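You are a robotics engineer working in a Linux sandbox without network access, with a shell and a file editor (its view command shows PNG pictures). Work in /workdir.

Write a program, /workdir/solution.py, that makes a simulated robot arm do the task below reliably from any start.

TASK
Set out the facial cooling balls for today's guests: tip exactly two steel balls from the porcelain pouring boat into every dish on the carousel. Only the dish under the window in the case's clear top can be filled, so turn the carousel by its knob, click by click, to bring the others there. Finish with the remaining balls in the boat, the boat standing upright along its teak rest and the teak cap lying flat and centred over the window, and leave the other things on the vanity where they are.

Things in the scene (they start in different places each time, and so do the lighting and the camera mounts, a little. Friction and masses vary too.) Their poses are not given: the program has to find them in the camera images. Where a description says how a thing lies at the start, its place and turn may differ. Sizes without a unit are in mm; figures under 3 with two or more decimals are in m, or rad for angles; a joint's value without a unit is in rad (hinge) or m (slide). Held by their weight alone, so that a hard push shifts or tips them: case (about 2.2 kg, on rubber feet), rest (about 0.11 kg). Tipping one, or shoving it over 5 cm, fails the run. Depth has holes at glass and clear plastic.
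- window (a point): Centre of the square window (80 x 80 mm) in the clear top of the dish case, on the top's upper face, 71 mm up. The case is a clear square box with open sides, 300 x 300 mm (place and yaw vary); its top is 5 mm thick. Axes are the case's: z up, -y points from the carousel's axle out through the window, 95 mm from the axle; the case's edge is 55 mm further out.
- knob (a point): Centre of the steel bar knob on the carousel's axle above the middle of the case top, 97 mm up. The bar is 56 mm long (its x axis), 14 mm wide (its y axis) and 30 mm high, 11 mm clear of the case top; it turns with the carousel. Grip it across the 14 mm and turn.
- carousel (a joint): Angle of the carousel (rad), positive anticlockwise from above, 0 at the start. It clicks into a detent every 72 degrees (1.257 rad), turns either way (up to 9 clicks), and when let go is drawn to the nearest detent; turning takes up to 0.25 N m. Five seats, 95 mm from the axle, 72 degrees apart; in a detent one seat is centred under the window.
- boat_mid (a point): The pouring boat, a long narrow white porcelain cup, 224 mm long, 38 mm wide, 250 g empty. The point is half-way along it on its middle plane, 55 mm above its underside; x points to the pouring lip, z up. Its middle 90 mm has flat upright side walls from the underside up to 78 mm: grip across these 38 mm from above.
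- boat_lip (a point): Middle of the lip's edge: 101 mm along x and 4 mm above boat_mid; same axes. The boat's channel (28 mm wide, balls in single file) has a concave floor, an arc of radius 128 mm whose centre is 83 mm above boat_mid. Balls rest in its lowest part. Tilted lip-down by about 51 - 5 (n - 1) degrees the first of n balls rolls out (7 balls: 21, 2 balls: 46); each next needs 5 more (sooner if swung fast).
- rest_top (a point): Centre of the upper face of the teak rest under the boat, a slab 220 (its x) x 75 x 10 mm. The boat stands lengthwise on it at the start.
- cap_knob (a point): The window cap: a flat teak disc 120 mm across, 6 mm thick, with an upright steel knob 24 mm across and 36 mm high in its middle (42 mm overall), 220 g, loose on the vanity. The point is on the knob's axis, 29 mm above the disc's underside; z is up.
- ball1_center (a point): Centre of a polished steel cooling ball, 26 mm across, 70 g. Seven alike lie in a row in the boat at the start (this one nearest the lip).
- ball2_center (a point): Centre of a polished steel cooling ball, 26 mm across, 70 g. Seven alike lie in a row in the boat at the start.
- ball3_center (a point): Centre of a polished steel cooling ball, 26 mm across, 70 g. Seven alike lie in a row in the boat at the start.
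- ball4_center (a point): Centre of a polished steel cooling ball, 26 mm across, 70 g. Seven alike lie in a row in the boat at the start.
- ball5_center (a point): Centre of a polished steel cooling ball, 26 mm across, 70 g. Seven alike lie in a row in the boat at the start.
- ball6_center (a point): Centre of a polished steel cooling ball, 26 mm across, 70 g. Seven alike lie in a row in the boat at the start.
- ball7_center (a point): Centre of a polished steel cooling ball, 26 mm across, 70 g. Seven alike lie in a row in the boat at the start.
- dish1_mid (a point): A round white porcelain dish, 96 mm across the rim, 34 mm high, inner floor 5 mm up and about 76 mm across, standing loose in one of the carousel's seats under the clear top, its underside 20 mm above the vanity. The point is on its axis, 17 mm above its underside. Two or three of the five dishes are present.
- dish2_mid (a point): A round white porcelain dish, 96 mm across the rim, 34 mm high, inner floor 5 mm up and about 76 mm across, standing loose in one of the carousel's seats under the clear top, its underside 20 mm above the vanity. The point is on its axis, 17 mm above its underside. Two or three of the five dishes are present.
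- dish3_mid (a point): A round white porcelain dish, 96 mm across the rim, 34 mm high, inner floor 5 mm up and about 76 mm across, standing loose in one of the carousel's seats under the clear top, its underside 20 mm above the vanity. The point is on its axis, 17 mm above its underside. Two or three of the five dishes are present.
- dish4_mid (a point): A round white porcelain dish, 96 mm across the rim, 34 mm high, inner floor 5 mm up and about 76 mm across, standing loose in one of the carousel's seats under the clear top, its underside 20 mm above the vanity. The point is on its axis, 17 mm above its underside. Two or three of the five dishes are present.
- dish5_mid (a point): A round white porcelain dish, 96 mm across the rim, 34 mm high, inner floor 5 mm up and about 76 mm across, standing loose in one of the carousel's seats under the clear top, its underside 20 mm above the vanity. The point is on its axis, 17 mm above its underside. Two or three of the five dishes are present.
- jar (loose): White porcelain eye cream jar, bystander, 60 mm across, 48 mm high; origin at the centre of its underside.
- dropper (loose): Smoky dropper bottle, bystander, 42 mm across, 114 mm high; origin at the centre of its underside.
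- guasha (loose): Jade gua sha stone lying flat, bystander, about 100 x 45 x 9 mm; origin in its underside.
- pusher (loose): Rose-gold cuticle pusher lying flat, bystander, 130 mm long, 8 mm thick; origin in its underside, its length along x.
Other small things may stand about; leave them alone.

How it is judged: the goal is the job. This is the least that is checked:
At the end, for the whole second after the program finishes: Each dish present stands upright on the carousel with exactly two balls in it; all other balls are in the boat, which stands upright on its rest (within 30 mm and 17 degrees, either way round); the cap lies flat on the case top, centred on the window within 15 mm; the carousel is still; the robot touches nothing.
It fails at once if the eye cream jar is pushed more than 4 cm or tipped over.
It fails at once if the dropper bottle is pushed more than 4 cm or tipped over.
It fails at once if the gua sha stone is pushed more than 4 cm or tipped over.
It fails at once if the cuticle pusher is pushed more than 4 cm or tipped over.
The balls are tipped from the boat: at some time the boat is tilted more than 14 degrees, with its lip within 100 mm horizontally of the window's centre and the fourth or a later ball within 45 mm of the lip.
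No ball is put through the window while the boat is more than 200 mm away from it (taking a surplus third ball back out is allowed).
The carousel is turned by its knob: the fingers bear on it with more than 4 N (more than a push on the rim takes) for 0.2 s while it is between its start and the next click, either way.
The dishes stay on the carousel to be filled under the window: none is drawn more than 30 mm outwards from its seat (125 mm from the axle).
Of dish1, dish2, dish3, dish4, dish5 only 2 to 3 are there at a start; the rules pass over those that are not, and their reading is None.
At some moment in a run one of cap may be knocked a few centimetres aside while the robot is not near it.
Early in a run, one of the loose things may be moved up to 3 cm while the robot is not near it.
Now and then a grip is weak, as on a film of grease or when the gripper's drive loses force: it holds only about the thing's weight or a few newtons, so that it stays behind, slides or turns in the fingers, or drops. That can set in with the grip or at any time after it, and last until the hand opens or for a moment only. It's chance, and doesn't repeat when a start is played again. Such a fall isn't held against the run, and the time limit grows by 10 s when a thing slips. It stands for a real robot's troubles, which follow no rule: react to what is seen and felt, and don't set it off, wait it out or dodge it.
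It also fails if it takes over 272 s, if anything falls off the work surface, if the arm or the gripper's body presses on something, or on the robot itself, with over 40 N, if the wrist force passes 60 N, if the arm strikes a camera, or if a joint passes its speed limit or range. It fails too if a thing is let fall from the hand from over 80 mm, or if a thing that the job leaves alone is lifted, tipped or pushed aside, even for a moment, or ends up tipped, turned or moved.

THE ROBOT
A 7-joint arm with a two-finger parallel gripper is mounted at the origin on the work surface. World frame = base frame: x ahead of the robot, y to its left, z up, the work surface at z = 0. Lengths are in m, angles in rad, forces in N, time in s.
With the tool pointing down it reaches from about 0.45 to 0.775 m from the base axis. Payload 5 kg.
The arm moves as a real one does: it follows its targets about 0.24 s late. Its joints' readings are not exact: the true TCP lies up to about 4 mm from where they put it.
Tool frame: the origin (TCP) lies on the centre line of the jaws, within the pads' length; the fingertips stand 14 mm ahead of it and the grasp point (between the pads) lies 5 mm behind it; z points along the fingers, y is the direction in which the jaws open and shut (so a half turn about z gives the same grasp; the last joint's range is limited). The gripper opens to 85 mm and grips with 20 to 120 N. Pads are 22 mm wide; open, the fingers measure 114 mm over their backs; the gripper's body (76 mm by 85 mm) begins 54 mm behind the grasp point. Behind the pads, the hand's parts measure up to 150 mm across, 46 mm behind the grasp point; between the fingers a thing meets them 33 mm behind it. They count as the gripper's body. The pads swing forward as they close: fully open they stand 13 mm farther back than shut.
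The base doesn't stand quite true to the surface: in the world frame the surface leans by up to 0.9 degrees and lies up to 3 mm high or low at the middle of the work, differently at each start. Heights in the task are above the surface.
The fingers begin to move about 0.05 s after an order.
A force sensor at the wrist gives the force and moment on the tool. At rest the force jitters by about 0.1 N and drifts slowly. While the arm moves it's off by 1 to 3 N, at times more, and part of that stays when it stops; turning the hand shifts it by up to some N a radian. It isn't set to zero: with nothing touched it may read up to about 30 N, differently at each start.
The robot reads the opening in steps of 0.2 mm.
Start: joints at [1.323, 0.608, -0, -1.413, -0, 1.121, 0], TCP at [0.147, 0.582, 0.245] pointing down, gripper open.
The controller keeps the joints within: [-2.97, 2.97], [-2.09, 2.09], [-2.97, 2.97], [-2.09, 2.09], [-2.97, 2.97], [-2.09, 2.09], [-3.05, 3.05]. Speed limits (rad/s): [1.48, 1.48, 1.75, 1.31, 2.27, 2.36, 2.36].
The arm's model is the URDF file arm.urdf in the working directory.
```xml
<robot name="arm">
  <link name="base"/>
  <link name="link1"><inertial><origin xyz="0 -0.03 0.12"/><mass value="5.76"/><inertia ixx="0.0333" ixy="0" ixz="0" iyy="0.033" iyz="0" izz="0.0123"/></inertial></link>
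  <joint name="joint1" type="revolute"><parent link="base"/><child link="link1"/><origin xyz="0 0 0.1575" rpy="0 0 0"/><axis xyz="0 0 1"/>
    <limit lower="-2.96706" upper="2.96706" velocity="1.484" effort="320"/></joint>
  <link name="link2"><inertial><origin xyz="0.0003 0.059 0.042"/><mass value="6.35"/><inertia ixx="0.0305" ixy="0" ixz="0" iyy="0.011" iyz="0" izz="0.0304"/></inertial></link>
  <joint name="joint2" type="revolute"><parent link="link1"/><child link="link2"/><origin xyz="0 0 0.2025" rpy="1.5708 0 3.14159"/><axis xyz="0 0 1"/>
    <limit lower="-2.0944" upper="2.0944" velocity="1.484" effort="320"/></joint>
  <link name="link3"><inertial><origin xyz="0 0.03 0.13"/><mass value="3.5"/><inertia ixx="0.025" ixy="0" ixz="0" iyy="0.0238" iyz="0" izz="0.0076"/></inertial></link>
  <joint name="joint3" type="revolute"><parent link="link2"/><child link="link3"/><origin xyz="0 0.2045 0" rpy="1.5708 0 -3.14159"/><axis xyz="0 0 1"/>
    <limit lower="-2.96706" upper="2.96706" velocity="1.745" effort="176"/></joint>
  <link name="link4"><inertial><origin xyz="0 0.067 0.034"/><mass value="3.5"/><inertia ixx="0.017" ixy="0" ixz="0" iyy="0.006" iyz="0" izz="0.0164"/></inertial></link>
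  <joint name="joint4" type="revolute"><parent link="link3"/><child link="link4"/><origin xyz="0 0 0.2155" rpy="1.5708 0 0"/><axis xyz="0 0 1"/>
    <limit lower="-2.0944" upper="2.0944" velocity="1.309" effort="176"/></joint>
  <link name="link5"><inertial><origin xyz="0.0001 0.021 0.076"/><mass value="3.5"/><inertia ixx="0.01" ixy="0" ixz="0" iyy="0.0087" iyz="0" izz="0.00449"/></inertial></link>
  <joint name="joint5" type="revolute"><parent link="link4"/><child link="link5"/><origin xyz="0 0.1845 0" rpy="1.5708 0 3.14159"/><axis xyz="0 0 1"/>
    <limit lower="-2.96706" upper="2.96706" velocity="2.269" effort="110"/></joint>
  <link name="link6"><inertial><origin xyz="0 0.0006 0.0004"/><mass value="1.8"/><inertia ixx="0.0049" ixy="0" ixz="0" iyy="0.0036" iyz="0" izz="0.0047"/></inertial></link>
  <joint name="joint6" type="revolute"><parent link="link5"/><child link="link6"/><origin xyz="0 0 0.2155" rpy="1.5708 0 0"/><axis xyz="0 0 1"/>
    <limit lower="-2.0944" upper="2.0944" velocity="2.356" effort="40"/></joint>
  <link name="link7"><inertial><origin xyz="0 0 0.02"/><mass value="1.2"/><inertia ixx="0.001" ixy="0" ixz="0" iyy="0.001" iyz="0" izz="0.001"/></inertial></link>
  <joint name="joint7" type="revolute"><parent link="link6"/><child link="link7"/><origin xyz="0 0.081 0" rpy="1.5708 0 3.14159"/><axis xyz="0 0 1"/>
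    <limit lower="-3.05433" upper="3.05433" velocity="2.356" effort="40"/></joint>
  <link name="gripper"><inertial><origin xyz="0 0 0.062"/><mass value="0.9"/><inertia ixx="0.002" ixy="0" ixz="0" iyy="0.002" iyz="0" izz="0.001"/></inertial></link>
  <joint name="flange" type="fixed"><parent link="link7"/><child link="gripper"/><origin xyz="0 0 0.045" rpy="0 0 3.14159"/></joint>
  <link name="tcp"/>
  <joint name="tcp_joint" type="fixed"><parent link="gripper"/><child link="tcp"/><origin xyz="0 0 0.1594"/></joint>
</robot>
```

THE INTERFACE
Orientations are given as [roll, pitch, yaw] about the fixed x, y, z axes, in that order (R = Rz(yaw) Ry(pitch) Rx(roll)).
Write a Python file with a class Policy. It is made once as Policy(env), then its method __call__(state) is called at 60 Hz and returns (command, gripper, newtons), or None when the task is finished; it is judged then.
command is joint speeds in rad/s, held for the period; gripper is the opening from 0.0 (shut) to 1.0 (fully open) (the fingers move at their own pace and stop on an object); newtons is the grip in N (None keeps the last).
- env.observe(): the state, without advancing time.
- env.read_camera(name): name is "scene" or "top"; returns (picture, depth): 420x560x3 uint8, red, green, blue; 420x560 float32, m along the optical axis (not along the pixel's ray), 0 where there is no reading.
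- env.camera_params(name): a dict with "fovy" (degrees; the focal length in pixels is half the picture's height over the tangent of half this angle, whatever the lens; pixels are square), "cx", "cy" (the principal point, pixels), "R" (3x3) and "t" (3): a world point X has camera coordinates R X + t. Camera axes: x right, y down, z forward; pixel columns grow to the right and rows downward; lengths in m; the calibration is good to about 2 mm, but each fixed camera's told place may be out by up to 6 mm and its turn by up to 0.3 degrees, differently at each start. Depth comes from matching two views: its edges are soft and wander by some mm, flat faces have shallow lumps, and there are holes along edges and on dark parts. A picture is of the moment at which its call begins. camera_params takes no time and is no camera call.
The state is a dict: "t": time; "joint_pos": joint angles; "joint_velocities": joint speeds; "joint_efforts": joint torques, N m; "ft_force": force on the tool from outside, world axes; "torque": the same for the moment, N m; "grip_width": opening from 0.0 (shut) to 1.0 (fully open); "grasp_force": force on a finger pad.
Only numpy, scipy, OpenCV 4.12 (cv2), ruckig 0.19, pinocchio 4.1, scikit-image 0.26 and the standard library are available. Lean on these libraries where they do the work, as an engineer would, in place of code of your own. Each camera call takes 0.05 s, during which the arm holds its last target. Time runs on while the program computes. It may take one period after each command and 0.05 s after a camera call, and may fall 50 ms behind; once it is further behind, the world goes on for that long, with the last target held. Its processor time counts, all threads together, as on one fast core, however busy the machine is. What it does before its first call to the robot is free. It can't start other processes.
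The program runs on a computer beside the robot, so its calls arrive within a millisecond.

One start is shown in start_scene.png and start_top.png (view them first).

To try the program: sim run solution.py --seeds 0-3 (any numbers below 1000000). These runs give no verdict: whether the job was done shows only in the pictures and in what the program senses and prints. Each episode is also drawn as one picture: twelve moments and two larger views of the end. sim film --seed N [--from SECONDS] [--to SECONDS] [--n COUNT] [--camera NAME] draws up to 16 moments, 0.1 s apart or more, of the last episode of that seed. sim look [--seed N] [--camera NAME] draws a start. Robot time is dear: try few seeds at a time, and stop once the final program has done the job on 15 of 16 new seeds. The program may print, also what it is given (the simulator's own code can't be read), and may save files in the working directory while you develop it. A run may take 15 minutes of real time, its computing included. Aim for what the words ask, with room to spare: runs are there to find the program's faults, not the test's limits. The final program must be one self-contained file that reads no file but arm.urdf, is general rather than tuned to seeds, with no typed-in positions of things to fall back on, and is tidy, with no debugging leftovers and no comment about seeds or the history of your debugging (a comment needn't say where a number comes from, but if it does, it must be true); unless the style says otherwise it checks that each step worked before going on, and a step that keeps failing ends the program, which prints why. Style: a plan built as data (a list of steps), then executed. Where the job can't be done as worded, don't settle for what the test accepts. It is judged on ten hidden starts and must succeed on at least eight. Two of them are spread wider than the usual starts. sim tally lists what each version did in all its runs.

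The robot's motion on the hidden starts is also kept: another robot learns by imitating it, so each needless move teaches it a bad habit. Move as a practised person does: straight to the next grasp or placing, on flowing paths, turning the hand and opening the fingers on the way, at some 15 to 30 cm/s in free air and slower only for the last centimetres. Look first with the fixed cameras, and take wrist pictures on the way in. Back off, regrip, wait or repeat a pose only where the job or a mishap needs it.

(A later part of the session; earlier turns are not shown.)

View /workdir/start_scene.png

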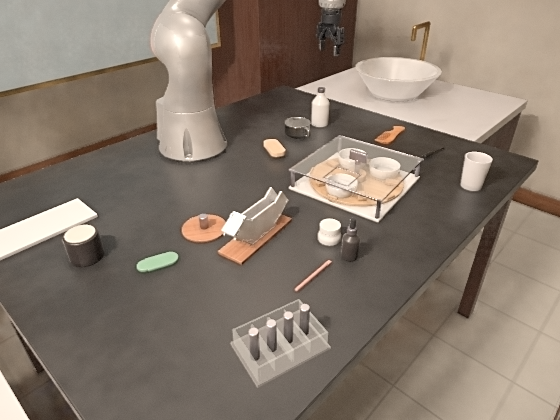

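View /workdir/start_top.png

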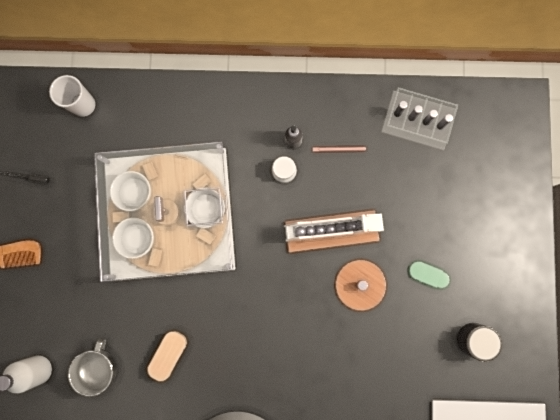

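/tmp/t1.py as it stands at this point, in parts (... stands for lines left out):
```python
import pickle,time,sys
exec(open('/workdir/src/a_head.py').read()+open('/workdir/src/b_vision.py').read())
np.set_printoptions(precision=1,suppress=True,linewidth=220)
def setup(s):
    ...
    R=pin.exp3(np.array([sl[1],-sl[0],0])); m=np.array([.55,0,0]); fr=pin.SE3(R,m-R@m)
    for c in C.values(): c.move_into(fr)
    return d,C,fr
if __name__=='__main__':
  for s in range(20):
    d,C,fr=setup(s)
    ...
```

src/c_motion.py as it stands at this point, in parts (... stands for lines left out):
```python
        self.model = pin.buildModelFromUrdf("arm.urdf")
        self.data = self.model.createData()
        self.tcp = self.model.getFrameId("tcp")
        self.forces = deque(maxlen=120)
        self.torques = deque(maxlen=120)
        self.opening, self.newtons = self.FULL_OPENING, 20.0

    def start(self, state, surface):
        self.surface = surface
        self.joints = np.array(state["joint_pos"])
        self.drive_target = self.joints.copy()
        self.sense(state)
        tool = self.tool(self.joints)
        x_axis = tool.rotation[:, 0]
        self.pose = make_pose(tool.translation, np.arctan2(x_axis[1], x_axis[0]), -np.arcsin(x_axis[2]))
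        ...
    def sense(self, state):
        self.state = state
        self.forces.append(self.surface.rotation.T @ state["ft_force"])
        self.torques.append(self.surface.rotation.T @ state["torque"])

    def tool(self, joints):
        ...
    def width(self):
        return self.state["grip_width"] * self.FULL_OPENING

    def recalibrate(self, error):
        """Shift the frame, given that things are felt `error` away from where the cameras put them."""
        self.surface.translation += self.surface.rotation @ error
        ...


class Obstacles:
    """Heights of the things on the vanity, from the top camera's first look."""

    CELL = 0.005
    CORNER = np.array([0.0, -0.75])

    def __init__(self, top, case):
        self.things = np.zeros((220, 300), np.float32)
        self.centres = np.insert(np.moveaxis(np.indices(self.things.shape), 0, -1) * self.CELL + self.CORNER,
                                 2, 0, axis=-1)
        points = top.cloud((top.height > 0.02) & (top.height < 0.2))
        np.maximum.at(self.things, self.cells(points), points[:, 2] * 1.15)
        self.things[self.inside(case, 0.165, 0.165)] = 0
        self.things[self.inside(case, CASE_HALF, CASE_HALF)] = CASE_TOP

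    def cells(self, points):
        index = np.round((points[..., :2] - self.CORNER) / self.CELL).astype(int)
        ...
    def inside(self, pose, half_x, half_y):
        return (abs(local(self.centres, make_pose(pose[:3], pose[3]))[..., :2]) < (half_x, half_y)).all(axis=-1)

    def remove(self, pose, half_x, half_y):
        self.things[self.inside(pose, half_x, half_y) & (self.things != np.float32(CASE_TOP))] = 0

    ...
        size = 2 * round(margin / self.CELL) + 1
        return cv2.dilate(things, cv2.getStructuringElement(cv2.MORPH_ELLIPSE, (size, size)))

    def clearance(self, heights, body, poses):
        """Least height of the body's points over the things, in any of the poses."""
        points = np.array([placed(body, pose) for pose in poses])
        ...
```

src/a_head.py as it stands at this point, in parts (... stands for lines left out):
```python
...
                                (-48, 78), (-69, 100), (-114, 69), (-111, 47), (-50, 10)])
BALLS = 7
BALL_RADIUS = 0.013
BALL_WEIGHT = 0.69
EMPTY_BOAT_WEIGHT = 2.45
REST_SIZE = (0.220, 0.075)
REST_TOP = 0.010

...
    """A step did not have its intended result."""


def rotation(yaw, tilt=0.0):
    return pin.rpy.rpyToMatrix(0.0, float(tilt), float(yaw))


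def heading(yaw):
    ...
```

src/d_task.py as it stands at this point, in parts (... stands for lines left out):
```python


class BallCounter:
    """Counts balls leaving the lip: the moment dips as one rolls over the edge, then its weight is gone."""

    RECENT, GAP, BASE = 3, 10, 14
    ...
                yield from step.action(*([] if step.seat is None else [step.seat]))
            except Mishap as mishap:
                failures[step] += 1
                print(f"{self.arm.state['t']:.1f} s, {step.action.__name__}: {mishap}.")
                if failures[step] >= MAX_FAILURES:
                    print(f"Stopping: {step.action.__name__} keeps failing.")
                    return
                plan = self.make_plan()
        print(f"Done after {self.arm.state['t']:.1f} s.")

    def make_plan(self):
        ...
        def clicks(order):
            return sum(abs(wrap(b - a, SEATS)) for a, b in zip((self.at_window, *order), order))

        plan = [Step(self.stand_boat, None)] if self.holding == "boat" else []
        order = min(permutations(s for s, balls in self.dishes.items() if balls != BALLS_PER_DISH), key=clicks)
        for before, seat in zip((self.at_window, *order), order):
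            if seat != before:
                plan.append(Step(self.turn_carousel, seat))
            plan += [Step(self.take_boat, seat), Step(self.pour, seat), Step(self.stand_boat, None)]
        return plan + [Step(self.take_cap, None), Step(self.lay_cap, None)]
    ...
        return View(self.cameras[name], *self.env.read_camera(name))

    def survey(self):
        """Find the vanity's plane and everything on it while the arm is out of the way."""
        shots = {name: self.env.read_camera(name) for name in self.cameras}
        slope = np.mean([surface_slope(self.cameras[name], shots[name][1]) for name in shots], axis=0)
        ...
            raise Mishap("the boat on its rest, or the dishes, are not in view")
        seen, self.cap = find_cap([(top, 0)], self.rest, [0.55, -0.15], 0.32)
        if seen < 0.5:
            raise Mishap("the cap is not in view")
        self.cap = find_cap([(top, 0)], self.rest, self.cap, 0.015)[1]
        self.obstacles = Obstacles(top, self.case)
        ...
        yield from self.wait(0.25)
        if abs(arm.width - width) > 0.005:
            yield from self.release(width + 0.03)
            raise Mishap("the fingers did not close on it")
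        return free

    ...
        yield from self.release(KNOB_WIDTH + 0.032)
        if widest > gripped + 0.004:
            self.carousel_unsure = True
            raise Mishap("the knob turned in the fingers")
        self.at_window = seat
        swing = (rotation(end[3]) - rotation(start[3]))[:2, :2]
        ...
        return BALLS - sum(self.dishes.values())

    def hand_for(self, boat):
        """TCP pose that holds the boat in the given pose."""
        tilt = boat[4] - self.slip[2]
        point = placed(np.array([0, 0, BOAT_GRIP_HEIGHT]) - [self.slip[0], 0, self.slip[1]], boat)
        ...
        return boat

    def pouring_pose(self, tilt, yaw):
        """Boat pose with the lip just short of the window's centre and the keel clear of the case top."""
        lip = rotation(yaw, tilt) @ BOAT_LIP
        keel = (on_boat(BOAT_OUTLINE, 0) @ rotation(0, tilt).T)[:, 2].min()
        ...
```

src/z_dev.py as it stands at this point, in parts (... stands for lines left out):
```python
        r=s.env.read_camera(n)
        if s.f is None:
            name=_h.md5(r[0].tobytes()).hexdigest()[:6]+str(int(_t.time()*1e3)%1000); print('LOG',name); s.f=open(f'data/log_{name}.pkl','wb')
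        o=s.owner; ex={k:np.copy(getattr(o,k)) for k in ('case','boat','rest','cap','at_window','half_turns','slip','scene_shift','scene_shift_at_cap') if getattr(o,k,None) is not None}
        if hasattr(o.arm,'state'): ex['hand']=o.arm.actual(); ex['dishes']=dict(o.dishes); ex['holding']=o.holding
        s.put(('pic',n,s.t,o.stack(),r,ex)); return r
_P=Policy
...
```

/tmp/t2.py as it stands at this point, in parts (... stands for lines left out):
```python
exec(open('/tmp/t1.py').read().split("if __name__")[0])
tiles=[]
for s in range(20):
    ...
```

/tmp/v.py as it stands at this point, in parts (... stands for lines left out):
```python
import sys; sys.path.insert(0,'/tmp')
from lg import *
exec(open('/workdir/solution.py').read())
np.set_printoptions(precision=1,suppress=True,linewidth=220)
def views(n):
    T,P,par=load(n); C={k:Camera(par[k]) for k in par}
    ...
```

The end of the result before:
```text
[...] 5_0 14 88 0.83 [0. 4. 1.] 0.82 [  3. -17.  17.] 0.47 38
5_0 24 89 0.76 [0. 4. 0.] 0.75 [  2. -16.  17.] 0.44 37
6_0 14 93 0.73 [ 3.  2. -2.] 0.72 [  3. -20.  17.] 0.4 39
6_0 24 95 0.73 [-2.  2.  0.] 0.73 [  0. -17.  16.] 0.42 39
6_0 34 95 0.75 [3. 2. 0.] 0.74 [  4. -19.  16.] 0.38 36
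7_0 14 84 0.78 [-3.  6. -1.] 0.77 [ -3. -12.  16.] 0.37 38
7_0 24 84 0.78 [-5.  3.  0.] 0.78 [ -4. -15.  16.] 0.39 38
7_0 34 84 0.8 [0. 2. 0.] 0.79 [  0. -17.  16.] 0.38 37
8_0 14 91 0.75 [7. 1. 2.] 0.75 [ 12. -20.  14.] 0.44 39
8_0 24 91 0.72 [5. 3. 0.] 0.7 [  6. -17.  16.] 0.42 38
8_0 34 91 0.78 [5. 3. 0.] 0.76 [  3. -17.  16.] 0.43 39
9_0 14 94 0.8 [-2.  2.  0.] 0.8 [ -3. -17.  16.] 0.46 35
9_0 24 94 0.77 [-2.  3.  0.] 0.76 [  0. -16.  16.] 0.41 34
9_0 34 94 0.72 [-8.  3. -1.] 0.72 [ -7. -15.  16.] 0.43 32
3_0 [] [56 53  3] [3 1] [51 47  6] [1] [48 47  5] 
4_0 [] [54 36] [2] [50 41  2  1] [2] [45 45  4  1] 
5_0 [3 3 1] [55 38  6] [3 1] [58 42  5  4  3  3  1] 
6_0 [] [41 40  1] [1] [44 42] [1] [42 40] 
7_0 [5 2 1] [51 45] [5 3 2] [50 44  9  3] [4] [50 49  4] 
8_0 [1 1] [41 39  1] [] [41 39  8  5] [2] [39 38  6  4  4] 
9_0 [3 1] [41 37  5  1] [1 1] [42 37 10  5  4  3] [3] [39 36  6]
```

```bash
cd /workdir/src; python - <<'E'
s=open('b_vision.py').read()
s=s.replace('''    """Centres of the balls in the dish under the window: each shows as a glint amid a darker ring."""''','''    """Number of balls in the dish under the window, or None if it is hidden. Each is a glint in a darker ring."""''').replace("def find_balls","def count_balls")
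old=s[s.index("    grey = np.log(top.sample"):]
new='''    in_dish = np.linalg.norm(grid - grid[50, 50], axis=-1) < 0.037
    nearer = top.nearer_by(grid)
    if (nearer[in_dish] > 0.05).any() or np.isnan(nearer[in_dish]).mean() > 0.25:
        return None
    grey = np.log(top.sample(top.picture, grid, cv2.INTER_CUBIC).mean(axis=-1, dtype=np.float32) + 20)
    grey = cv2.GaussianBlur(grey, (0, 0), 1.5)
    ring = (abs(np.hypot(*np.mgrid[-10:11, -10:11]) - 8.5) < 1).astype(np.uint8)
    glint = grey - (cv2.filter2D(grey, -1, ring / ring.sum()) + cv2.dilate(grey, ring)) / 2
    glint[~in_dish | (cv2.blur(np.nan_to_num(nearer), (7, 7)) < -0.018)] = 0
    return ndimage.label((glint == ndimage.maximum_filter(glint, 25)) & (glint > 0.19), np.ones((3, 3)))[1]

'''
s=s.replace(old,new)
old=s[s.index("def find_rest"):s.index("def find_boat(")]
new='''def find_rest(top, guess):
    """Share of the rest that is seen, and the pose of its upper face, near a guess."""
    cell = 0.002
    guess = make_pose([*guess[:2], REST_TOP], guess[3])
    evidence = teak_evidence(top, flat_grid(guess, 0.15, 0.085, cell))
    turns = np.arange(-9, 10, 1.5) * DEG
    matches = [best_match(evidence, stencil([rectangle(*REST_SIZE, turn)], 0.12, 0.06, cell), cell)
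               for turn in turns]
    best = int(np.argmax([score for score, _ in matches]))
    score, shift = matches[best]
    return score, make_pose(placed(np.r_[shift, 0], guess), guess[3] + turns[best])


def on_rest(points, rest, margin=0.0):
    return (abs(local(points, rest)[..., :2]) < np.array(REST_SIZE) / 2 + margin).all(axis=-1)


Sighting = namedtuple("Sighting", "share centre share_at_guess")


def match_cap(evidence, guess, cell):
    disc = stencil([circle(CAP_RADIUS)], 0.062, 0.062, cell)
    share, shift = best_match(evidence, disc, cell)
    border = (len(evidence) - len(disc)) // 2
    at_guess = (evidence[border:-border, border:-border] * disc).sum() / disc.sum()
    return Sighting(share, guess + np.r_[shift, 0], at_guess)


def find_cap(views, rest, guess, reach):
    """The cap lying on the vanity within `reach` of a guess, by its colour; views are (view, its offset) pairs."""
    cell = 0.002 if reach < 0.15 else 0.004
    guess = np.r_[guess[:2], 0]
    grid = flat_grid(make_pose(guess + CAP_THICKNESS * UP), reach + CAP_RADIUS, reach + CAP_RADIUS, cell)
    evidence = np.clip(sum(teak_evidence(view, grid + offset) for view, offset in views), -1, 1)
    evidence[on_rest(grid, rest, 0.004)] = -0.3
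    return match_cap(evidence, guess, cell)


def find_cap_on_case(view, offset, case):
    """The cap lying on the case near the window, where it gives depth readings and the clear top gives none."""
    cell = 0.002
    window = window_centre(case)
    nearer = view.nearer_by(flat_grid(make_pose(window + CAP_THICKNESS * UP + offset), 0.15, 0.15, cell))
    return match_cap(np.where(nearer > 0.1, 0, np.where(nearer > -0.03, 1, -1)), window, cell)


'''
s=s.replace(old,new)
old=s[s.index("def find_boat("):s.index("def fit_boat_rims")]
new='''def find_boat(top):
    """Pose of the boat standing upright in the open, or None."""
    tall = cv2.morphologyEx((top.height > 0.03).astype(np.uint8), cv2.MORPH_CLOSE, np.ones((3, 3), np.uint8))
    tall[top.height > 0.135] = 0
    tall = cv2.morphologyEx(tall, cv2.MORPH_OPEN, np.ones((5, 5), np.uint8))
    _, labels, stats, _ = cv2.connectedComponentsWithStats(tall)
    whiteness = top.picture.min(axis=2).astype(np.float32)
    blobs = (top.cloud((labels == label) & (top.height > 0.03))
             for label in np.nonzero(stats[1:, cv2.CC_STAT_AREA] > 900)[0] + 1)
    fits = [fit_boat_rims(top, whiteness, guess) for guess in map(guess_boat, blobs) if guess is not None]
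    contrast, boat = max(fits, key=lambda fit: fit[0], default=(0, None))
    return boat if contrast > 25 else None


def guess_boat(points):
    """Rough boat pose for a blob of depth points, anchored at its highest end, the covered tail; or None."""
    if len(points) < 300 or not in_work_area(points.mean(axis=0)):
        return None
    size = cv2.minAreaRect(points[:, :2].astype(np.float32))[1]
    if not (0.19 < max(size) < 0.36 and min(size) < 0.2):
        return None
    tail = np.median(points[points[:, 2] > np.percentile(points[:, 2], 92)], axis=0)
    towards = np.median(points[np.linalg.norm(points[:, :2] - tail[:2], axis=1) < 0.16], axis=0) - tail
    yaw = np.arctan2(towards[1], towards[0])
    return make_pose([*(tail + 0.078 * heading(yaw))[:2], REST_TOP], yaw)


'''
s=s.replace(old,new)
open('b_vision.py','w').write(s)

s=open('c_motion.py').read()
s=s.replace('''        self.forces = deque(maxlen=120)
        self.torques = deque(maxlen=120)
''','''        self.surface = pin.SE3.Identity()
        self.forces = deque(maxlen=30)
''').replace('''    def start(self, state, surface):
        self.surface = surface
        self.joints = np.array(state["joint_pos"])
        self.drive_target = self.joints.copy()
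        self.sense(state)
''','''    def start(self, surface):
        self.surface = surface
        self.joints = np.array(self.state["joint_pos"])
        self.drive_target = self.joints.copy()
''').replace('''        self.torques.append(self.surface.rotation.T @ state["torque"])''','''        self.moment = self.surface.rotation.T @ state["torque"]''')
s=s.replace('''    def recalibrate(''','''    @property
    def grip_is_weak(self):
        return self.state["grasp_force"] < 0.4 * self.newtons

    def recalibrate(''')
s=s.replace('''        self.things[self.inside(case, 0.165, 0.165)] = 0
        self.things[self.inside(case, CASE_HALF, CASE_HALF)] = CASE_TOP
''','''        for pose, half_x, half_y in ((case, 0.165, 0.165), (boat, 0.13, 0.04), (make_pose(cap), 0.03, 0.03)):
            self.things[self.inside(pose, half_x, half_y)] = 0
        self.things = self.widened(self.things, 0.02)
        self.things[self.inside(case, CASE_HALF, CASE_HALF)] = CASE_TOP
''').replace("def __init__(self, top, case):","def __init__(self, top, case, boat, cap):").replace('''"""Heights of the things on the vanity, from the top camera's first look."""''','''"""Heights of the case and the bystanders; the latter are widened, as they may get nudged."""''')
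old=s[s.index("    def remove("):s.index("    def clearance")]
new='''    def widened(self, things, margin):
        size = 2 * round(margin / self.CELL) + 1
        return cv2.dilate(things, cv2.getStructuringElement(cv2.MORPH_ELLIPSE, (size, size)))

    def heights(self, margin, boat=None):
        """The map with every thing widened by a margin, and the boat put in where it stands."""
        things = self.things.copy()
        if boat is not None:
            things[self.inside(boat, 0.115, BOAT_WIDTH / 2)] = boat[2] + BOAT_OUTLINE[:, 1].max()
        return self.widened(things, margin)

'''
s=s.replace(old,new)
s+='''    def route(self, heights, body, start, end, lift, drop):
        """Waypoints that lift a body by `lift` and lower it by `drop`, or by more if things are in the way."""
        for floor in np.arange(0.0, 0.16, 0.01):
            up, over = (raised(pose, max(least, floor - pose[2])) for pose, least in ((start, lift), (end, drop)))
            if self.clearance(heights, body, np.linspace(up, over, 25)) > 0.008:
                break
        return np.array([start, up, over, end])

'''
s=s.replace("np.inf))\n\n    def route","np.inf))\n\n    def route")
open('c_motion.py','w').write(s)
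s=open('a_head.py').read()
s=s.replace("BALL_WEIGHT = 0.69\nEMPTY_BOAT_WEIGHT = 2.45\n","").replace('''

def rotation(''','''

class DeadEnd(Exception):
    """The job cannot be finished from here."""


def rotation(''',1)
open('a_head.py','w').write(s)
E
cat > d_task.py <<'E'

# ---------------------------------------------------------------------------------- the job

Step = namedtuple("Step", "action args", defaults=[()])

TRAVEL_HEIGHT = 0.17                        # of the TCP: the fingertips pass over the knob, boat and bystanders
KNOB_GRIP_HEIGHT = 0.098
BOAT_GRIP = np.array([0.0, 0.0, 0.052])     # the TCP in the boat's frame
CAP_GRIP_HEIGHT = 0.031
FINGER_ROOM = 0.032                         # opening beyond a thing's width
POUR_CLEARANCE = 0.012
CREEP_RATE = 2.5 * DEG
TOUCH_SPEED = 0.011
BUMP = 14.0                                 # N
MAX_FAILURES = 4


def spill_angle(balls):
    """Tilt at which the first of so many balls rolls out."""
    return (51 - 5 * (balls - 1)) * DEG


class BallCounter:
    """Counts balls leaving the lip: the moment dips as one rolls over the edge, then its weight is gone."""

    RECENT, GAP, BASE = 3, 10, 14           # periods: the last few are compared with a stretch before a gap

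    def __init__(self):
        self.lift, self.moment = [], []
        self.count = 0
        self.since = 0
        self.jolted = False

    def update(self, lift, moment):
        self.lift.append(lift)
        self.moment.append(moment)
        n = len(self.lift)
        start = max(self.since, n - self.GAP - self.BASE)
        end = max(n - self.GAP, start + 6)
        if n < max(self.GAP + self.BASE, end + self.RECENT):
            return
        step = np.mean(self.lift[-self.RECENT:]) - np.mean(self.lift[start:end])
        trend = np.median(np.subtract(self.moment[8:], self.moment[:-8])) / 8
        level = np.array(self.moment[start:]) - trend * np.arange(n - start)
        level -= np.median(level[:end - start])
        dip = -level[max(end - start, len(level) - 8):].min()
        self.jolted = abs(step) > 1.5 or abs(level[-self.RECENT:].mean()) > 0.2
        if step > 0.3 and step + 8 * min(dip, 0.05) > 0.72:
            self.count += 1
            self.since = n


class Policy:
    def __init__(self, env):
        self.env = env
        self.arm = Arm()
        self.cameras = {name: Camera(env.camera_params(name)) for name in ("top", "scene")}
        self.at_window = 0          # seat under the window; None while unknown
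        self.holding = None         # "boat", "cap" or None
        self.slip = None            # how the boat has moved in the fingers, if it has
        self.calibrated = False     # whether the axle's place has been felt
        self.capped = False
        self.short_pours = Counter()
        self.routine = self.run()

    def __call__(self, state):
        self.arm.sense(state)
        finished = next(self.routine, True)
        return None if finished else self.arm.command()

    def run(self):
        """Execute the plan, one period per yield."""
        failures = Counter()
        try:
            self.survey()
            plan = self.make_plan()
            while plan:
                step = plan.pop(0)
                try:
                    yield from step.action(*step.args)
                except Mishap as mishap:
                    print(f"{self.arm.state['t']:.1f} s, {step.action.__name__}: {mishap}.")
                    failures[step] += 1
                    if failures[step] >= MAX_FAILURES:
                        raise DeadEnd(f"{step.action.__name__} keeps failing") from mishap
                    plan = []
                plan = plan or self.make_plan()
            print(f"Done after {self.arm.state['t']:.1f} s.")
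        except DeadEnd as reason:
            print(f"Stopping: {reason}.")

    def make_plan(self):
        """The steps that remain; after a mishap, first those that put the scene in a known state."""
        if self.holding == "boat":
            return [Step(self.stand_boat)]
        if self.holding == "cap":
            return [Step(self.lay_cap)]
        if self.boat is None:
            return [Step(self.search_boat)]
        if self.at_window is None:
            return [Step(self.read_carousel)]
        if max(self.dishes.values()) > BALLS_PER_DISH:
            raise DeadEnd("a dish got too many balls")

        def clicks(order):
            return sum(abs(wrap(b - a, SEATS)) for a, b in zip((self.at_window, *order), order))

        order = min(permutations(s for s, balls in self.dishes.items() if balls < BALLS_PER_DISH), key=clicks)
        plan = []
        for before, seat in zip((self.at_window, *order), order):
            if seat != before:
                plan.append(Step(self.turn_carousel, (seat,)))
            plan += [Step(self.take_boat, (seat,)), Step(self.pour, (seat,)), Step(self.stand_boat),
                     Step(self.check_dish, (seat,))]
        if not order and not self.is_home(self.boat):
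            plan += [Step(self.take_boat, (self.at_window,)), Step(self.stand_boat)]
        if not self.capped:
            plan += [Step(self.take_cap), Step(self.lay_cap), Step(self.check_cap)]
        return plan

    # ------------------------------------------------------------------------------ looking

    def look(self, name):
        return View(self.cameras[name], *self.env.read_camera(name))

    @property
    def knob(self):
        return self.case[:3] + KNOB_HEIGHT * UP

    def survey(self):
        """Find the vanity's plane and everything on it while the arm is out of the way."""
        shots = {name: self.env.read_camera(name) for name in self.cameras}
        slope = np.mean([surface_slope(self.cameras[name], shots[name][1]) for name in shots], axis=0)
        lean, middle = pin.exp3(np.array([slope[1], -slope[0], 0])), np.array([0.55, 0, 0])
        surface = pin.SE3(lean, middle - lean @ middle)
        for camera in self.cameras.values():
            camera.move_into(surface)
        top, scene = (View(self.cameras[name], *shots[name]) for name in ("top", "scene"))

        self.case = find_case(top)
        self.dishes = {int(seat): 0 for seat in np.nonzero(find_dishes(top, self.case) > 0)[0]}
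        if not 2 <= len(self.dishes) <= 3:
            raise DeadEnd(f"{len(self.dishes)} dishes are in view")
        self.boat = find_boat(top)
        if self.boat is None:
            raise DeadEnd("the boat is not in view")
        share, self.rest = find_rest(top, self.boat)
        cap = find_cap([(top, 0)], self.rest, middle, 0.5)
        if share < 0.1 or cap.share < 0.5:
            raise DeadEnd("the rest or the cap is not in view")
        self.cap = find_cap([(top, 0)], self.rest, cap.centre, 0.015).centre
        self.obstacles = Obstacles(top, self.case, self.boat, self.cap)

        # Places are kept as the top camera sees them; the scene camera and the arm get offsets.
        self.scene_offset = scene.camera.at_height(knob_pixel(scene, self.case), KNOB_HEIGHT) - self.knob
        self.scene_offset_at_cap = self.scene_offset
        surface.translation += triangulate_knob([top, scene], self.case) - self.knob
        self.arm.start(surface)

    def update_carousel(self, top):
        """Tell from the pattern of dishes which seat is under the window."""
        seen = find_dishes(top, self.case)
        pattern = np.array([1 if seat in self.dishes else -1 for seat in range(SEATS)])
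        agreement = np.array([seen @ np.roll(pattern, -seat) for seat in range(SEATS)])
        best = np.nonzero(agreement == agreement.max())[0]
        if self.at_window not in best:
            self.at_window = int(best[0]) if len(best) == 1 else None

    def update_rest_and_cap(self, top, scene):
        """Both are in full view while the boat is over the case."""
        share, rest = find_rest(top, self.rest)
        if share > 0.7:
            self.rest = rest
        cap = find_cap([(top, 0)], self.rest, self.cap, 0.09)
        if cap.share > 0.7:
            self.cap = cap.centre
            from_side = find_cap([(scene, 0)], self.rest, self.cap + self.scene_offset, 0.02)
            if from_side.share > 0.7:
                self.scene_offset_at_cap = from_side.centre - self.cap

    # ------------------------------------------------------------------------------ moving

    def wait(self, seconds):
        for _ in range(round(seconds / DT)):
            yield

    def follow(self, poses, opening=None):
        """Run through poses, setting the fingers on the way."""
        for i, pose in enumerate(poses):
            self.arm.pose = pose
            if opening is not None and i >= 0.35 * len(poses):
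                self.arm.opening = opening
            yield

    def carry(self, poses, check=None):
        """Run through poses with a thing in hand; stop if it is lost, bumps, or `check(i)` raises a Mishap."""
        arm = self.arm
        for i, pose in enumerate(poses):
            arm.pose = pose
            yield
            if i > 20 and np.linalg.norm(arm.force(1) - self.empty_hand) > BUMP:
                arm.pose = arm.actual()
                self.slip = np.zeros(3) if self.slip is None else self.slip
                raise Mishap(f"the {self.holding} bumped into something")
            try:
                self.check_held()
                if check is not None:
                    check(i)
            except Mishap:
                speed = np.linalg.norm(pose[:3] - poses[max(i - 1, 0)][:3]) / DT
                ahead = i + np.cumsum(np.linspace(1, 0, 2 + int(speed / 0.7 / DT)))
                yield from self.follow(np.transpose([np.interp(ahead, range(len(poses)), c) for c in poses.T]))
                raise

    def check_held(self):
        if self.arm.width < self.held_width - 0.006:
            thing, self.holding = self.holding, None
            if thing == "boat":
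                self.boat = None
            raise Mishap(f"the {thing} slipped out of the fingers")

    def reach(self, goal, opening):
        """Take the empty hand up, over and down to a pose; straight there if it is already astride the thing."""
        start = self.arm.pose
        path = [start, make_pose([*start[:2], max(start[2], TRAVEL_HEIGHT)], *start[3:]),
                make_pose([*goal[:2], TRAVEL_HEIGHT], *goal[3:]), goal]
        distance = np.linalg.norm(goal[:2] - start[:2])
        if distance < 0.012 and np.allclose(start[3:], goal[3:], atol=0.15):
            path = [start, goal]
            yield from self.release(opening)
        elif distance > 0.4:
            line = np.linspace(path[1], path[2], 21)[3:-3]
            innermost = line[np.hypot(*line[:, :2].T).argmin()]
            if np.hypot(*innermost[:2]) < 0.44:
                innermost[:2] *= 0.48 / np.hypot(*innermost[:2])
                path.insert(2, innermost)
        yield from self.follow(timed(rounded(path, 0.07), FREE), opening)
        yield from self.wait(0.15)

    def clear_view(self, side):
        """Move the empty hand out of the top camera's way: side 1 is beyond the case, -1 beyond the rest."""
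        point = (self.case if side > 0 else self.rest)[:3]
        bearing = np.arctan2(point[1], point[0]) + side * 0.25
        turn = bearing - np.arctan2(self.arm.pose[1], self.arm.pose[0])
        goal = make_pose(0.58 * heading(bearing) + TRAVEL_HEIGHT * UP, self.arm.pose[3] + turn)
        yield from self.reach(goal, BOAT_WIDTH + FINGER_ROOM)

    def pinch(self, width, newtons):
        """Close on a thing. If one finger meets it early, move over rather than push it; returns that move."""
        arm = self.arm
        jaw = heading(arm.pose[3] + np.pi / 2)
        self.empty_hand = arm.force(4)
        slow_from = width + (0.010 if self.calibrated else 0.020)
        move = np.zeros(3)
        arm.newtons = 20.0
        while arm.width > width + 0.002 and arm.opening > width - 0.012:
            push = (arm.force(2) - self.empty_hand) @ jaw
            if abs(push) > 1.5:
                move = np.sign(push) * (arm.width - width) / 2 * jaw
                start, opening = arm.pose, arm.width
                for u in np.linspace(0, 1, 15)[1:]:
                    arm.pose = start + make_pose(move) * min(1.0, 1.5 * u)
                    arm.opening = opening + (width - opening) * u * u
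                    yield
                break
            arm.opening -= (0.12 if arm.opening > slow_from else 0.035) * DT
            yield
        arm.opening, arm.newtons = 0.0, newtons
        yield from self.wait(0.25)
        self.held_width = arm.width
        missed = abs(arm.width - width) > 0.005
        if missed or arm.grip_is_weak:
            yield from self.release(width + FINGER_ROOM)
            raise Mishap("the fingers did not close on it" if missed else "the grip is weak")
        return move

    def release(self, opening):
        self.arm.opening = opening
        self.holding = None
        for _ in range(40):
            yield
            if self.arm.width > opening - 0.012:
                break

    def touch_down(self, depth):
        """Lower the held thing until it bears on something."""
        arm = self.arm
        bearing = min(arm.force(6)[2] + 2.5, self.empty_hand[2] + 3.0)
        for _ in range(round(depth / TOUCH_SPEED / DT)):
            arm.pose = raised(arm.pose, -TOUCH_SPEED * DT)
            yield
            self.check_held()
            if arm.force(1)[2] > bearing:
                arm.pose = make_pose([*arm.pose[:2], arm.actual()[2]], *arm.pose[3:])
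                yield from self.wait(0.1)
                return

    # ------------------------------------------------------------------------------ the carousel

    def turn_carousel(self, seat):
        """Turn the knob until `seat` is under the window, giving way to sideways loads."""
        arm = self.arm
        turn = -wrap(seat - self.at_window, SEATS) * CLICK
        yaw = arm.grasp_yaw(self.knob, self.case[3] - self.at_window * CLICK, turn=turn)
        yield from self.reach(make_pose([*self.knob[:2], KNOB_GRIP_HEIGHT], yaw), KNOB_WIDTH + FINGER_ROOM)
        arm.recalibrate((yield from self.pinch(KNOB_WIDTH, 40.0)))

        start, pried = arm.actual(), 0.0
        yaws = timed(np.array([arm.pose, arm.pose + [0, 0, 0, turn, 0]]), TWIST)[:, 3]
        for hand_yaw in np.pad(yaws, (0, 10), mode="edge"):
            load = arm.force(3) - self.empty_hand
            load *= 1 - 2.0 / max(2.0, np.linalg.norm(load))
            give = arm.actual()[:3] + 6e-5 * load
            arm.pose = make_pose(arm.pose[:3] + 0.35 * (give - arm.pose[:3]), hand_yaw)
            yield
            pried = max(pried, abs(arm.width - self.held_width))
            if pried > 0.009:
                self.at_window = None
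                yield from self.release(Arm.FULL_OPENING)
                raise Mishap("the knob turned in the fingers")
        end = arm.actual()
        yield from self.release(KNOB_WIDTH + FINGER_ROOM)
        self.at_window = seat

        # The hand has been led round the axle, which tells where the axle really is.
        swing = (rotation(end[3]) - rotation(start[3]))[:2, :2]
        off_axis = np.r_[np.linalg.solve(swing, (end - start)[:2]), 0]
        error = (end[:3] - rotation(end[3]) @ off_axis - self.knob) * [1, 1, 0]
        if pried < 0.002 and np.linalg.norm(error) < 0.015:
            arm.recalibrate(error)
            self.calibrated = True

    def read_carousel(self):
        yield from self.clear_view(-1)
        self.update_carousel(self.look("top"))
        if self.at_window is None:
            raise Mishap("the dishes are not in their seats")

    def check_dish(self, seat):
        """Count the balls in the dish; what was felt while pouring stands only if the dish is hidden."""
        balls = count_balls(self.look("top"), self.case)
        if balls is None and self.dishes[seat] == BALLS_PER_DISH and self.slip is None:
            return
        if balls != BALLS_PER_DISH:
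            if balls is None:
                yield from self.clear_view(-1)
            yield from self.wait(0.4)
            balls = count_balls(self.look("top"), self.case)
        if balls is not None:
            self.dishes[seat] = balls
        if self.dishes[seat] != BALLS_PER_DISH:
            self.short_pours[seat] += self.slip is None
            raise Mishap(f"the dish holds {self.dishes[seat]} balls")

    # ------------------------------------------------------------------------------ the boat

    def hand_for(self, boat):
        """TCP pose that holds the boat in the given pose."""
        along, up, turned = np.zeros(3) if self.slip is None else self.slip
        tilt = boat[4] - turned
        point = placed(BOAT_GRIP, boat) - rotation(boat[3], tilt) @ [along, 0, up]
        return make_pose(point, boat[3] + self.half_turns * np.pi, tilt * (-1) ** self.half_turns)

    def boat_for(self, hand, slip):
        """Pose of the boat for a TCP pose and a slip in the fingers."""
        along, up, turned = np.zeros(3) if slip is None else slip
        yaw, tilt = hand[3] - self.half_turns * np.pi, hand[4] * (-1) ** self.half_turns
        point = hand[:3] + rotation(yaw, tilt) @ [along, 0, up] - rotation(yaw, tilt + turned) @ BOAT_GRIP
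        return make_pose(point, yaw, tilt + turned)

    def is_home(self, boat):
        return (np.linalg.norm(boat[:2] - self.rest[:2]) < 0.018 and boat[2] < REST_TOP + 0.006
                and abs(wrap(boat[3] - self.rest[3], np.pi)) < 9 * DEG and abs(boat[4]) < 6 * DEG)

    def measure_slip(self, scene):
        """Look at the boat in the fingers; sets self.slip if it has moved there."""
        boat = self.boat_for(self.arm.actual(), None) + make_pose(self.scene_offset)
        match, slip = boat_displacement(scene, boat, BOAT_GRIP)
        if match > 0.58 and (self.slip is not None or slip[1] < -0.009 or abs(slip[2]) > 5.5 * DEG):
            self.slip = slip

    def check_boat(self, scene=None):
        if scene is not None:
            self.measure_slip(scene)
        if self.slip is None and self.arm.grip_is_weak:
            self.slip = np.zeros(3)
        if self.slip is not None:
            raise Mishap("the boat is slipping in the fingers")

    def boat_path(self, start, end, lift, drop):
        keel = polyline(BOAT_OUTLINE[[9, 0, 1, 3]], 0.02)
        body = np.vstack([on_boat(keel, y) for y in (-BOAT_WIDTH / 2, BOAT_WIDTH / 2)])
        route = self.obstacles.route(self.obstacles.heights(0.02), body, start, end, lift, drop)
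        return rounded([self.hand_for(pose) for pose in route], 0.035)

    def pouring_pose(self, tilt, yaw):
        """Boat pose with the lip just short of the window's centre and the keel clear of the case top."""
        point = window_centre(self.case) - 0.014 * heading(yaw) - rotation(yaw, tilt) @ BOAT_LIP
        return make_pose([*point[:2], CASE_TOP + POUR_CLEARANCE + keel_depth(tilt)], yaw, tilt)

    def take_boat(self, seat):
        arm = self.arm
        if np.linalg.norm(arm.pose[:2] - self.boat[:2]) > 0.25 and self.is_home(self.boat):
            seen = find_boat(self.look("top"))
            if seen is not None and np.linalg.norm(seen[:2] - self.boat[:2]) < 0.04:
                self.boat = seen
        yaw = arm.grasp_yaw(window_centre(self.case), self.boat[3], spare=0.9)
        self.half_turns = round((yaw - self.boat[3]) / np.pi)
        self.slip = None
        yield from self.reach(self.hand_for(self.boat), BOAT_WIDTH + FINGER_ROOM)
        self.update_carousel(self.look("top"))
        if self.at_window != seat:
            raise Mishap("the dish is not under the window")
        move = yield from self.pinch(BOAT_WIDTH, 80.0)
        if not self.calibrated:
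            arm.recalibrate(move)
        self.holding = "boat"

    def pour(self, seat):
        """Bring the boat to the window, tip it slowly until the dish's balls are felt to leave, and right it."""
        arm = self.arm
        boat = self.boat_for(arm.pose, None)
        yaw = boat[3] + wrap(self.case[3] + np.pi / 2 - boat[3])
        yaw += np.clip(0.5 * (boat[3] - yaw), -20 * DEG, 20 * DEG)
        wanted, left = BALLS_PER_DISH - self.dishes[seat], BALLS - sum(self.dishes.values())
        tilt = spill_angle(left) - 5.5 * DEG
        limit = spill_angle(left - wanted + 1) + 2 * DEG * (1 + self.short_pours[seat])

        arrival = min(tilt - 4 * DEG, 20 * DEG)
        tipping = [self.hand_for(self.pouring_pose(angle, yaw)) for angle in np.linspace(arrival, tilt, 10)[1:]]
        poses = timed(np.vstack([self.boat_path(boat, self.pouring_pose(arrival, yaw), 0.05, 0.0), tipping]), LADEN)
        lifted = np.argmax(poses[:, 2] > poses[0, 2] + 0.04)
        yield from self.carry(poses, lambda i: self.check_boat(self.look("scene") if i == lifted else None))
        self.check_boat(self.look("scene"))

        counter = BallCounter()
        axis = -heading(yaw + np.pi / 2)
        for angle in np.arange(tilt, limit + 0.6 * CREEP_RATE, CREEP_RATE * DT):
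            tilt = min(angle, limit)
            arm.pose = self.hand_for(self.pouring_pose(tilt, yaw))
            yield
            counter.update(arm.force(1)[2], arm.moment @ axis)
            if counter.count == wanted or counter.jolted or arm.grip_is_weak:
                break
        self.dishes[seat] += counter.count

        # Righting the boat about the centre of its floor's arc holds the next ball back without throwing it.
        pivot = placed(BOAT_ARC_CENTRE, self.pouring_pose(tilt, yaw))
        for u in np.linspace(0, 1, 25)[1:]:
            eased = 1 - (1 - u) ** 3 * (1 + 3 * u)
            angle = tilt - 10 * DEG * eased
            point = pivot + 0.004 * eased * UP - rotation(yaw, angle) @ BOAT_ARC_CENTRE
            arm.pose = self.hand_for(make_pose(point, yaw, angle))
            yield
        scene = self.look("scene")
        self.measure_slip(scene)
        self.update_rest_and_cap(self.look("top"), scene)

    def stand_boat(self):
        """Put the boat back on its rest, with more care if it has moved in the fingers."""
        arm = self.arm
        self.check_held()
        if self.slip is not None:
            yield from self.wait(0.15)
            self.measure_slip(self.look("scene"))
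        boat = self.boat_for(arm.pose, self.slip)
        home = make_pose(self.rest[:3], boat[3] + wrap(self.rest[3] - boat[3], np.pi))
        lift = max(0.0, REST_TOP + 0.05 + keel_depth(boat[4]) - boat[2])
        if self.slip is None:
            poses = timed(self.boat_path(boat, raised(home, 0.005), lift, 0.045), LADEN, end_speed=TOUCH_SPEED)
            near = np.argmax(np.linalg.norm(poses[:, :3] - poses[-1, :3], axis=1) < 0.05)
            yield from self.carry(poses, lambda i: self.check_boat(self.look("scene") if i == near else None))
            yield from self.touch_down(0.012)
        elif self.is_home(boat):
            home = make_pose([*boat[:2], REST_TOP], boat[3])
        else:
            if np.linalg.norm(boat[:2] - home[:2]) > 0.05:
                lift += 0.015 * (boat[2] > CASE_TOP - 0.01)
                yield from self.carry(timed(self.boat_path(boat, raised(home, 0.025), lift, 0.025), LADEN))
                yield from self.wait(0.15)
                self.measure_slip(self.look("scene"))
            yield from self.carry(timed(np.array([arm.pose, self.hand_for(raised(home, 0.012))]), LADEN))
            yield from self.touch_down(0.022)
        self.boat = home
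        yield from self.release(BOAT_WIDTH + FINGER_ROOM)
        if not self.stands_at(home):
            self.boat = None
            raise Mishap("the boat does not stand on its rest")

    def stands_at(self, boat):
        match, (along, _, tilt) = boat_displacement(self.look("scene"), boat + make_pose(self.scene_offset), BOAT_GRIP)
        return match > 0.5 and abs(along) < 0.022 and abs(tilt) < 7 * DEG

    def search_boat(self):
        """Find the boat after it has been dropped."""
        yield from self.clear_view(1)
        yield from self.wait(0.3)
        top = self.look("top")
        boat = find_boat(top)
        if boat is None:
            raise Mishap("no upright boat is in view")
        share, rest = find_rest(top, self.rest)
        self.rest = rest if share > 0.3 else self.rest
        boat[2] = REST_TOP if on_rest(boat[:3], self.rest) else 0.0
        match, (_, _, tilt) = boat_displacement(self.look("scene"), boat + make_pose(self.scene_offset), BOAT_GRIP)
        if match > 0.58 and abs(tilt) > 4 * DEG:
            grip = placed(BOAT_GRIP, boat) - rotation(boat[3], tilt) @ BOAT_GRIP
            boat = make_pose([*grip[:2], boat[2] + keel_depth(tilt)], boat[3], tilt)
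        self.boat = boat

    # ------------------------------------------------------------------------------ the cap

    def locate_cap(self):
        """Bring self.cap up to date: it may have been knocked aside, dropped, or laid off centre."""
        def look_around(reach):
            top, scene = self.look("top"), self.look("scene")
            views = [(top, 0), (scene, self.scene_offset_at_cap)]
            return find_cap_on_case(scene, self.scene_offset, self.case), views, find_cap(views, self.rest, self.cap, reach)

        on_case, _, near = look_around(0.09)
        if on_case.share > 0.6:
            self.cap = on_case.centre
        elif near.share > 0.85:
            self.cap = near.centre
        elif self.cap_moved or near.share - near.share_at_guess > 0.1 or near.share_at_guess < -0.03:
            yield from self.clear_view(1)
            on_case, views, far = look_around(0.3)
            if max(on_case.share, far.share) < 0.5:
                raise Mishap("the cap is not in view")
            self.cap = on_case.centre if on_case.share > far.share else find_cap(views, self.rest, far.centre, 0.015).centre

    cap_moved = False

    def take_cap(self):
        arm = self.arm
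        yield from self.locate_cap()
        self.cap_moved = True
        point = self.cap + CAP_GRIP_HEIGHT * UP
        radius, outward = np.hypot(*point[:2]), np.arctan2(point[1], point[0])
        if radius < 0.435:
            # Too near the base for an upright hand: lean it, the fingers pointing inwards.
            yaw = arm.grasp_yaw(point, outward)
            grasp = make_pose(point, yaw, np.cos(yaw - outward) * (0.435 - radius) / 0.28)
        else:
            heights = self.obstacles.heights(0.012, self.boat)
            fingers = np.array([(x, side * y, z) for x in (-0.02, 0.02) for side in (-1, 1)
                                for y, z in ((0.045, -0.014), (0.068, 0.04))])
            grasps = [make_pose(point, arm.grasp_yaw(point, arm.pose[3] + k * 15 * DEG))
                      for k in sorted(range(-6, 6), key=abs)]
            grasp = max(grasps, key=lambda pose: min(0.01, self.obstacles.clearance(heights, fingers, [pose])))
        yield from self.reach(grasp, CAP_KNOB_WIDTH + FINGER_ROOM)
        yield from self.pinch(CAP_KNOB_WIDTH, 20.0)
        self.holding = "cap"

    def lay_cap(self):
        """Carry the cap to the window, coming down from the outer side so that it misses the knob."""
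        arm = self.arm
        window = window_centre(self.case)
        swing = np.arctan2(window[1], window[0]) - np.arctan2(arm.pose[1], arm.pose[0])
        grip = make_pose(CAP_GRIP_HEIGHT * UP, 0, arm.pose[4])
        start, end = arm.pose - grip, make_pose(window + 0.007 * UP, arm.pose[3] + swing)
        body = np.insert(circle(CAP_RADIUS)[::2], 2, -0.012, axis=1)
        lift = 0.015 if start[2] > CASE_TOP - 0.01 else 0.05
        route = self.obstacles.route(self.obstacles.heights(0.015, self.boat), body, start, end, lift, 0.025)
        route[2] += make_pose(0.012 * heading(self.case[3] - np.pi / 2))
        try:
            yield from self.carry(timed(rounded(route + grip, 0.035), LADEN._replace(speed=0.26), end_speed=TOUCH_SPEED))
            yield from self.touch_down(0.02)
        except Mishap:
            landed_early = self.holding == "cap" and np.linalg.norm(arm.pose[:2] - window[:2]) < 0.015
            if not landed_early:
                raise
        yield from self.release(CAP_KNOB_WIDTH + FINGER_ROOM)

    def check_cap(self):
        """Lift the hand away and see that the cap is centred on the window."""
        arm = self.arm
        yield from self.follow(timed(np.array([arm.pose, raised(arm.pose, 0.08)]), FREE))
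        yield from self.wait(0.1)
        cap = find_cap_on_case(self.look("scene"), self.scene_offset, self.case)
        miss = np.linalg.norm(cap.centre - window_centre(self.case))
        if cap.share < 0.6 or miss > 0.011:
            raise Mishap("the cap does not lie centred on the window")
        self.capped = True
E
python - <<'E'
s=open('b_vision.py').read()
s=s.replace('raise Mishap("the case','raise DeadEnd("the case').replace('raise Mishap("the knob','raise DeadEnd("the knob')
s=s.replace('''def seat_centre(''','''def triangulate_knob(views, case):
    """The knob's place by the cameras' lines of sight and its known height."""
    rows, values = [1.6 * UP], [1.6 * KNOB_HEIGHT]
    for view in views:
        ray = view.camera.ray(knob_pixel(view, case))
        across = np.eye(3) - np.outer(ray, ray) / (ray @ ray)
        rows += list(across)
        values += list(across @ view.camera.origin)
    return np.linalg.lstsq(np.array(rows), np.array(values), rcond=None)[0]


def seat_centre(''')
open('b_vision.py','w').write(s)
s=open('a_head.py').read()
s+='''
def keel_depth(tilt):
    """How far the tilted boat's lowest point lies below its origin."""
    return -(on_boat(BOAT_OUTLINE, 0) @ rotation(0, tilt).T)[:, 2].min()

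'''
open('a_head.py','w').write(s)
s=open('z_dev.py').read()
s=s.replace("'scene_shift','scene_shift_at_cap'","'scene_offset','scene_offset_at_cap'").replace("hasattr(o.arm,'state')","hasattr(o.arm,'pose')")
open('z_dev.py','w').write(s)
E
cd ..; ./go.sh
cat > /tmp/t10.py <<'E'
exec(open('/tmp/v.py').read())
exec(open('/tmp/t1.py').read().split("np.set_printoptions")[1].split('\n',1)[1].split("if __name__")[0])
for n in sys.argv[1:]:
    T,V=views(n); print(n,end=' ')
    for name,t,st,v,ex in V[2:]:
        so=ex.get('scene_shift')
        if name=='top' and 'stand_boat' in st: print('balls',count_balls(v,ex['case']),end=' ')
        if name=='scene' and 'stand_boat' in st:
            m,d=boat_displacement(v,ex['boat']+make_pose(so),BOAT_GRIP); print(round(m,2),d*[1e3,1e3,1/DEG],end=' ')
        if name=='scene' and st[-1] in('lay_cap','take_cap','look') and ('lay_cap' in st or 'take_cap' in st):
            c=find_cap_on_case(v,so,ex['case']); print('CAP',round(c.share,2),(c.centre-window_centre(ex['case']))[:2]*1e3,end=' ')
    print()
orig=fit_boat_rims
def fit_boat_rims(*a):
    r=orig(*a); print(int(r[0]),end=' '); return r
for s in range(20):
    d,C,fr=setup(s); top=View(C['top'],*d['top'][0]); b=find_boat(top); sh,r=find_rest(top,b); c=find_cap([(top,0)],r,[.55,0],.5); print(s,round(sh,2),round(c.share,2),c.centre*1e3,end=' | ')
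E
python /tmp/t10.py 3_0 4_0 5_0 6_0 7_0 8_0 9_0
```

```text
3_0 balls 2 0.74 [5. 6. 0.] balls 2 0.74 [5. 5. 0.] balls 2 0.75 [5. 6. 0.] CAP -0.23 [-87.6 -86.6] CAP 0.97 [0.6 1. ] 
4_0 balls 2 0.68 [-5.  1.  1.] balls 2 0.68 [-3.  2. -1.] balls 2 0.68 [-3.  2. -1.] CAP -0.79 [ 2.2 85.7] CAP 0.88 [ 9.1 -6.6] 
5_0 balls 2 0.69 [0. 2. 3.] balls 2 0.69 [0. 2. 3.] CAP -0.18 [-86.4 -81.3] CAP 0.94 [ 3.  -0.5] 
6_0 balls 2 0.66 [3. 4. 0.] balls 2 0.64 [2. 3. 1.] balls 2 0.65 [2. 3. 1.] CAP -0.67 [-18.   86.8] CAP 0.98 [-0.3  1.9] 
7_0 balls 2 0.84 [-7.  7.  1.] balls 2 0.85 [-5.  7.  0.] balls 2 0.86 [-3.  5. -1.] CAP -0.45 [-5.9 87.8] CAP -0.47 [-6.1 87.8] CAP 0.95 [-8.4 -2.3] 
8_0 balls 2 0.76 [3. 8. 1.] balls 2 0.75 [5. 9. 1.] balls 2 0.76 [5. 9. 1.] CAP -0.1 [-85.8 -30.7] CAP 0.93 [-0.5  3.3] 
9_0 balls 2 0.72 [0. 4. 0.] balls 2 0.72 [0. 4. 0.] balls 2 0.71 [-2.  3.  1.] CAP -0.55 [-44.1  86.9] CAP -0.55 [-41.5  86.8] CAP 0.98 [-9.3  7.5] 
158 0 0.29 0.94 [ 457.3 -267.9    0. ] | 143 1 0.32 0.92 [ 402.7 -134.3    0. ] | 141 2 0.26 0.94 [ 433.4 -289.9    0. ] | 155 3 0.22 0.93 [ 512.9 -182.9    0. ] | 153 4 0.18 0.9 [ 441.7 -296.1    0. ] | 152 5 0.3 0.92 [ 436.2 -334.5    0. ] | 163 6 0.27 0.9 [462.8 -72.3   0. ] | 175 7 0.33 0.92 [ 431.7 -174.8    0. ] | 162 8 0.3 1.0 [1045.5  -70.9    0. ] | 162 9 0.28 0.91 [ 465.9 -135.9    0. ] | 149 10 0.26 0.92 [428.8 -78.5   0. ] | 157 11 0.34 0.94 [ 491.4 -128.5    0. ] | 190 12 0.3 0.91 [ 379.  -227.1    0. ] | 141 13 0.26 0.91 [ 442.1 -117.2    0. ] | 183 14 0.25 0.92 [ 359.5 -285.9    0. ] | 152 15 0.28 0.94 [ 440.  -191.8    0. ] | 175 16 0.25 0.93 [ 405.1 -176.3    0. ] | 160 17 0.21 0.85 [444.4 -89.    0. ] | 186 18 0.29 0.9 [ 355.1 -268.3    0. ] | 171 19 0.31 0.91 [ 363.8 -240.8    0. ] |
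```

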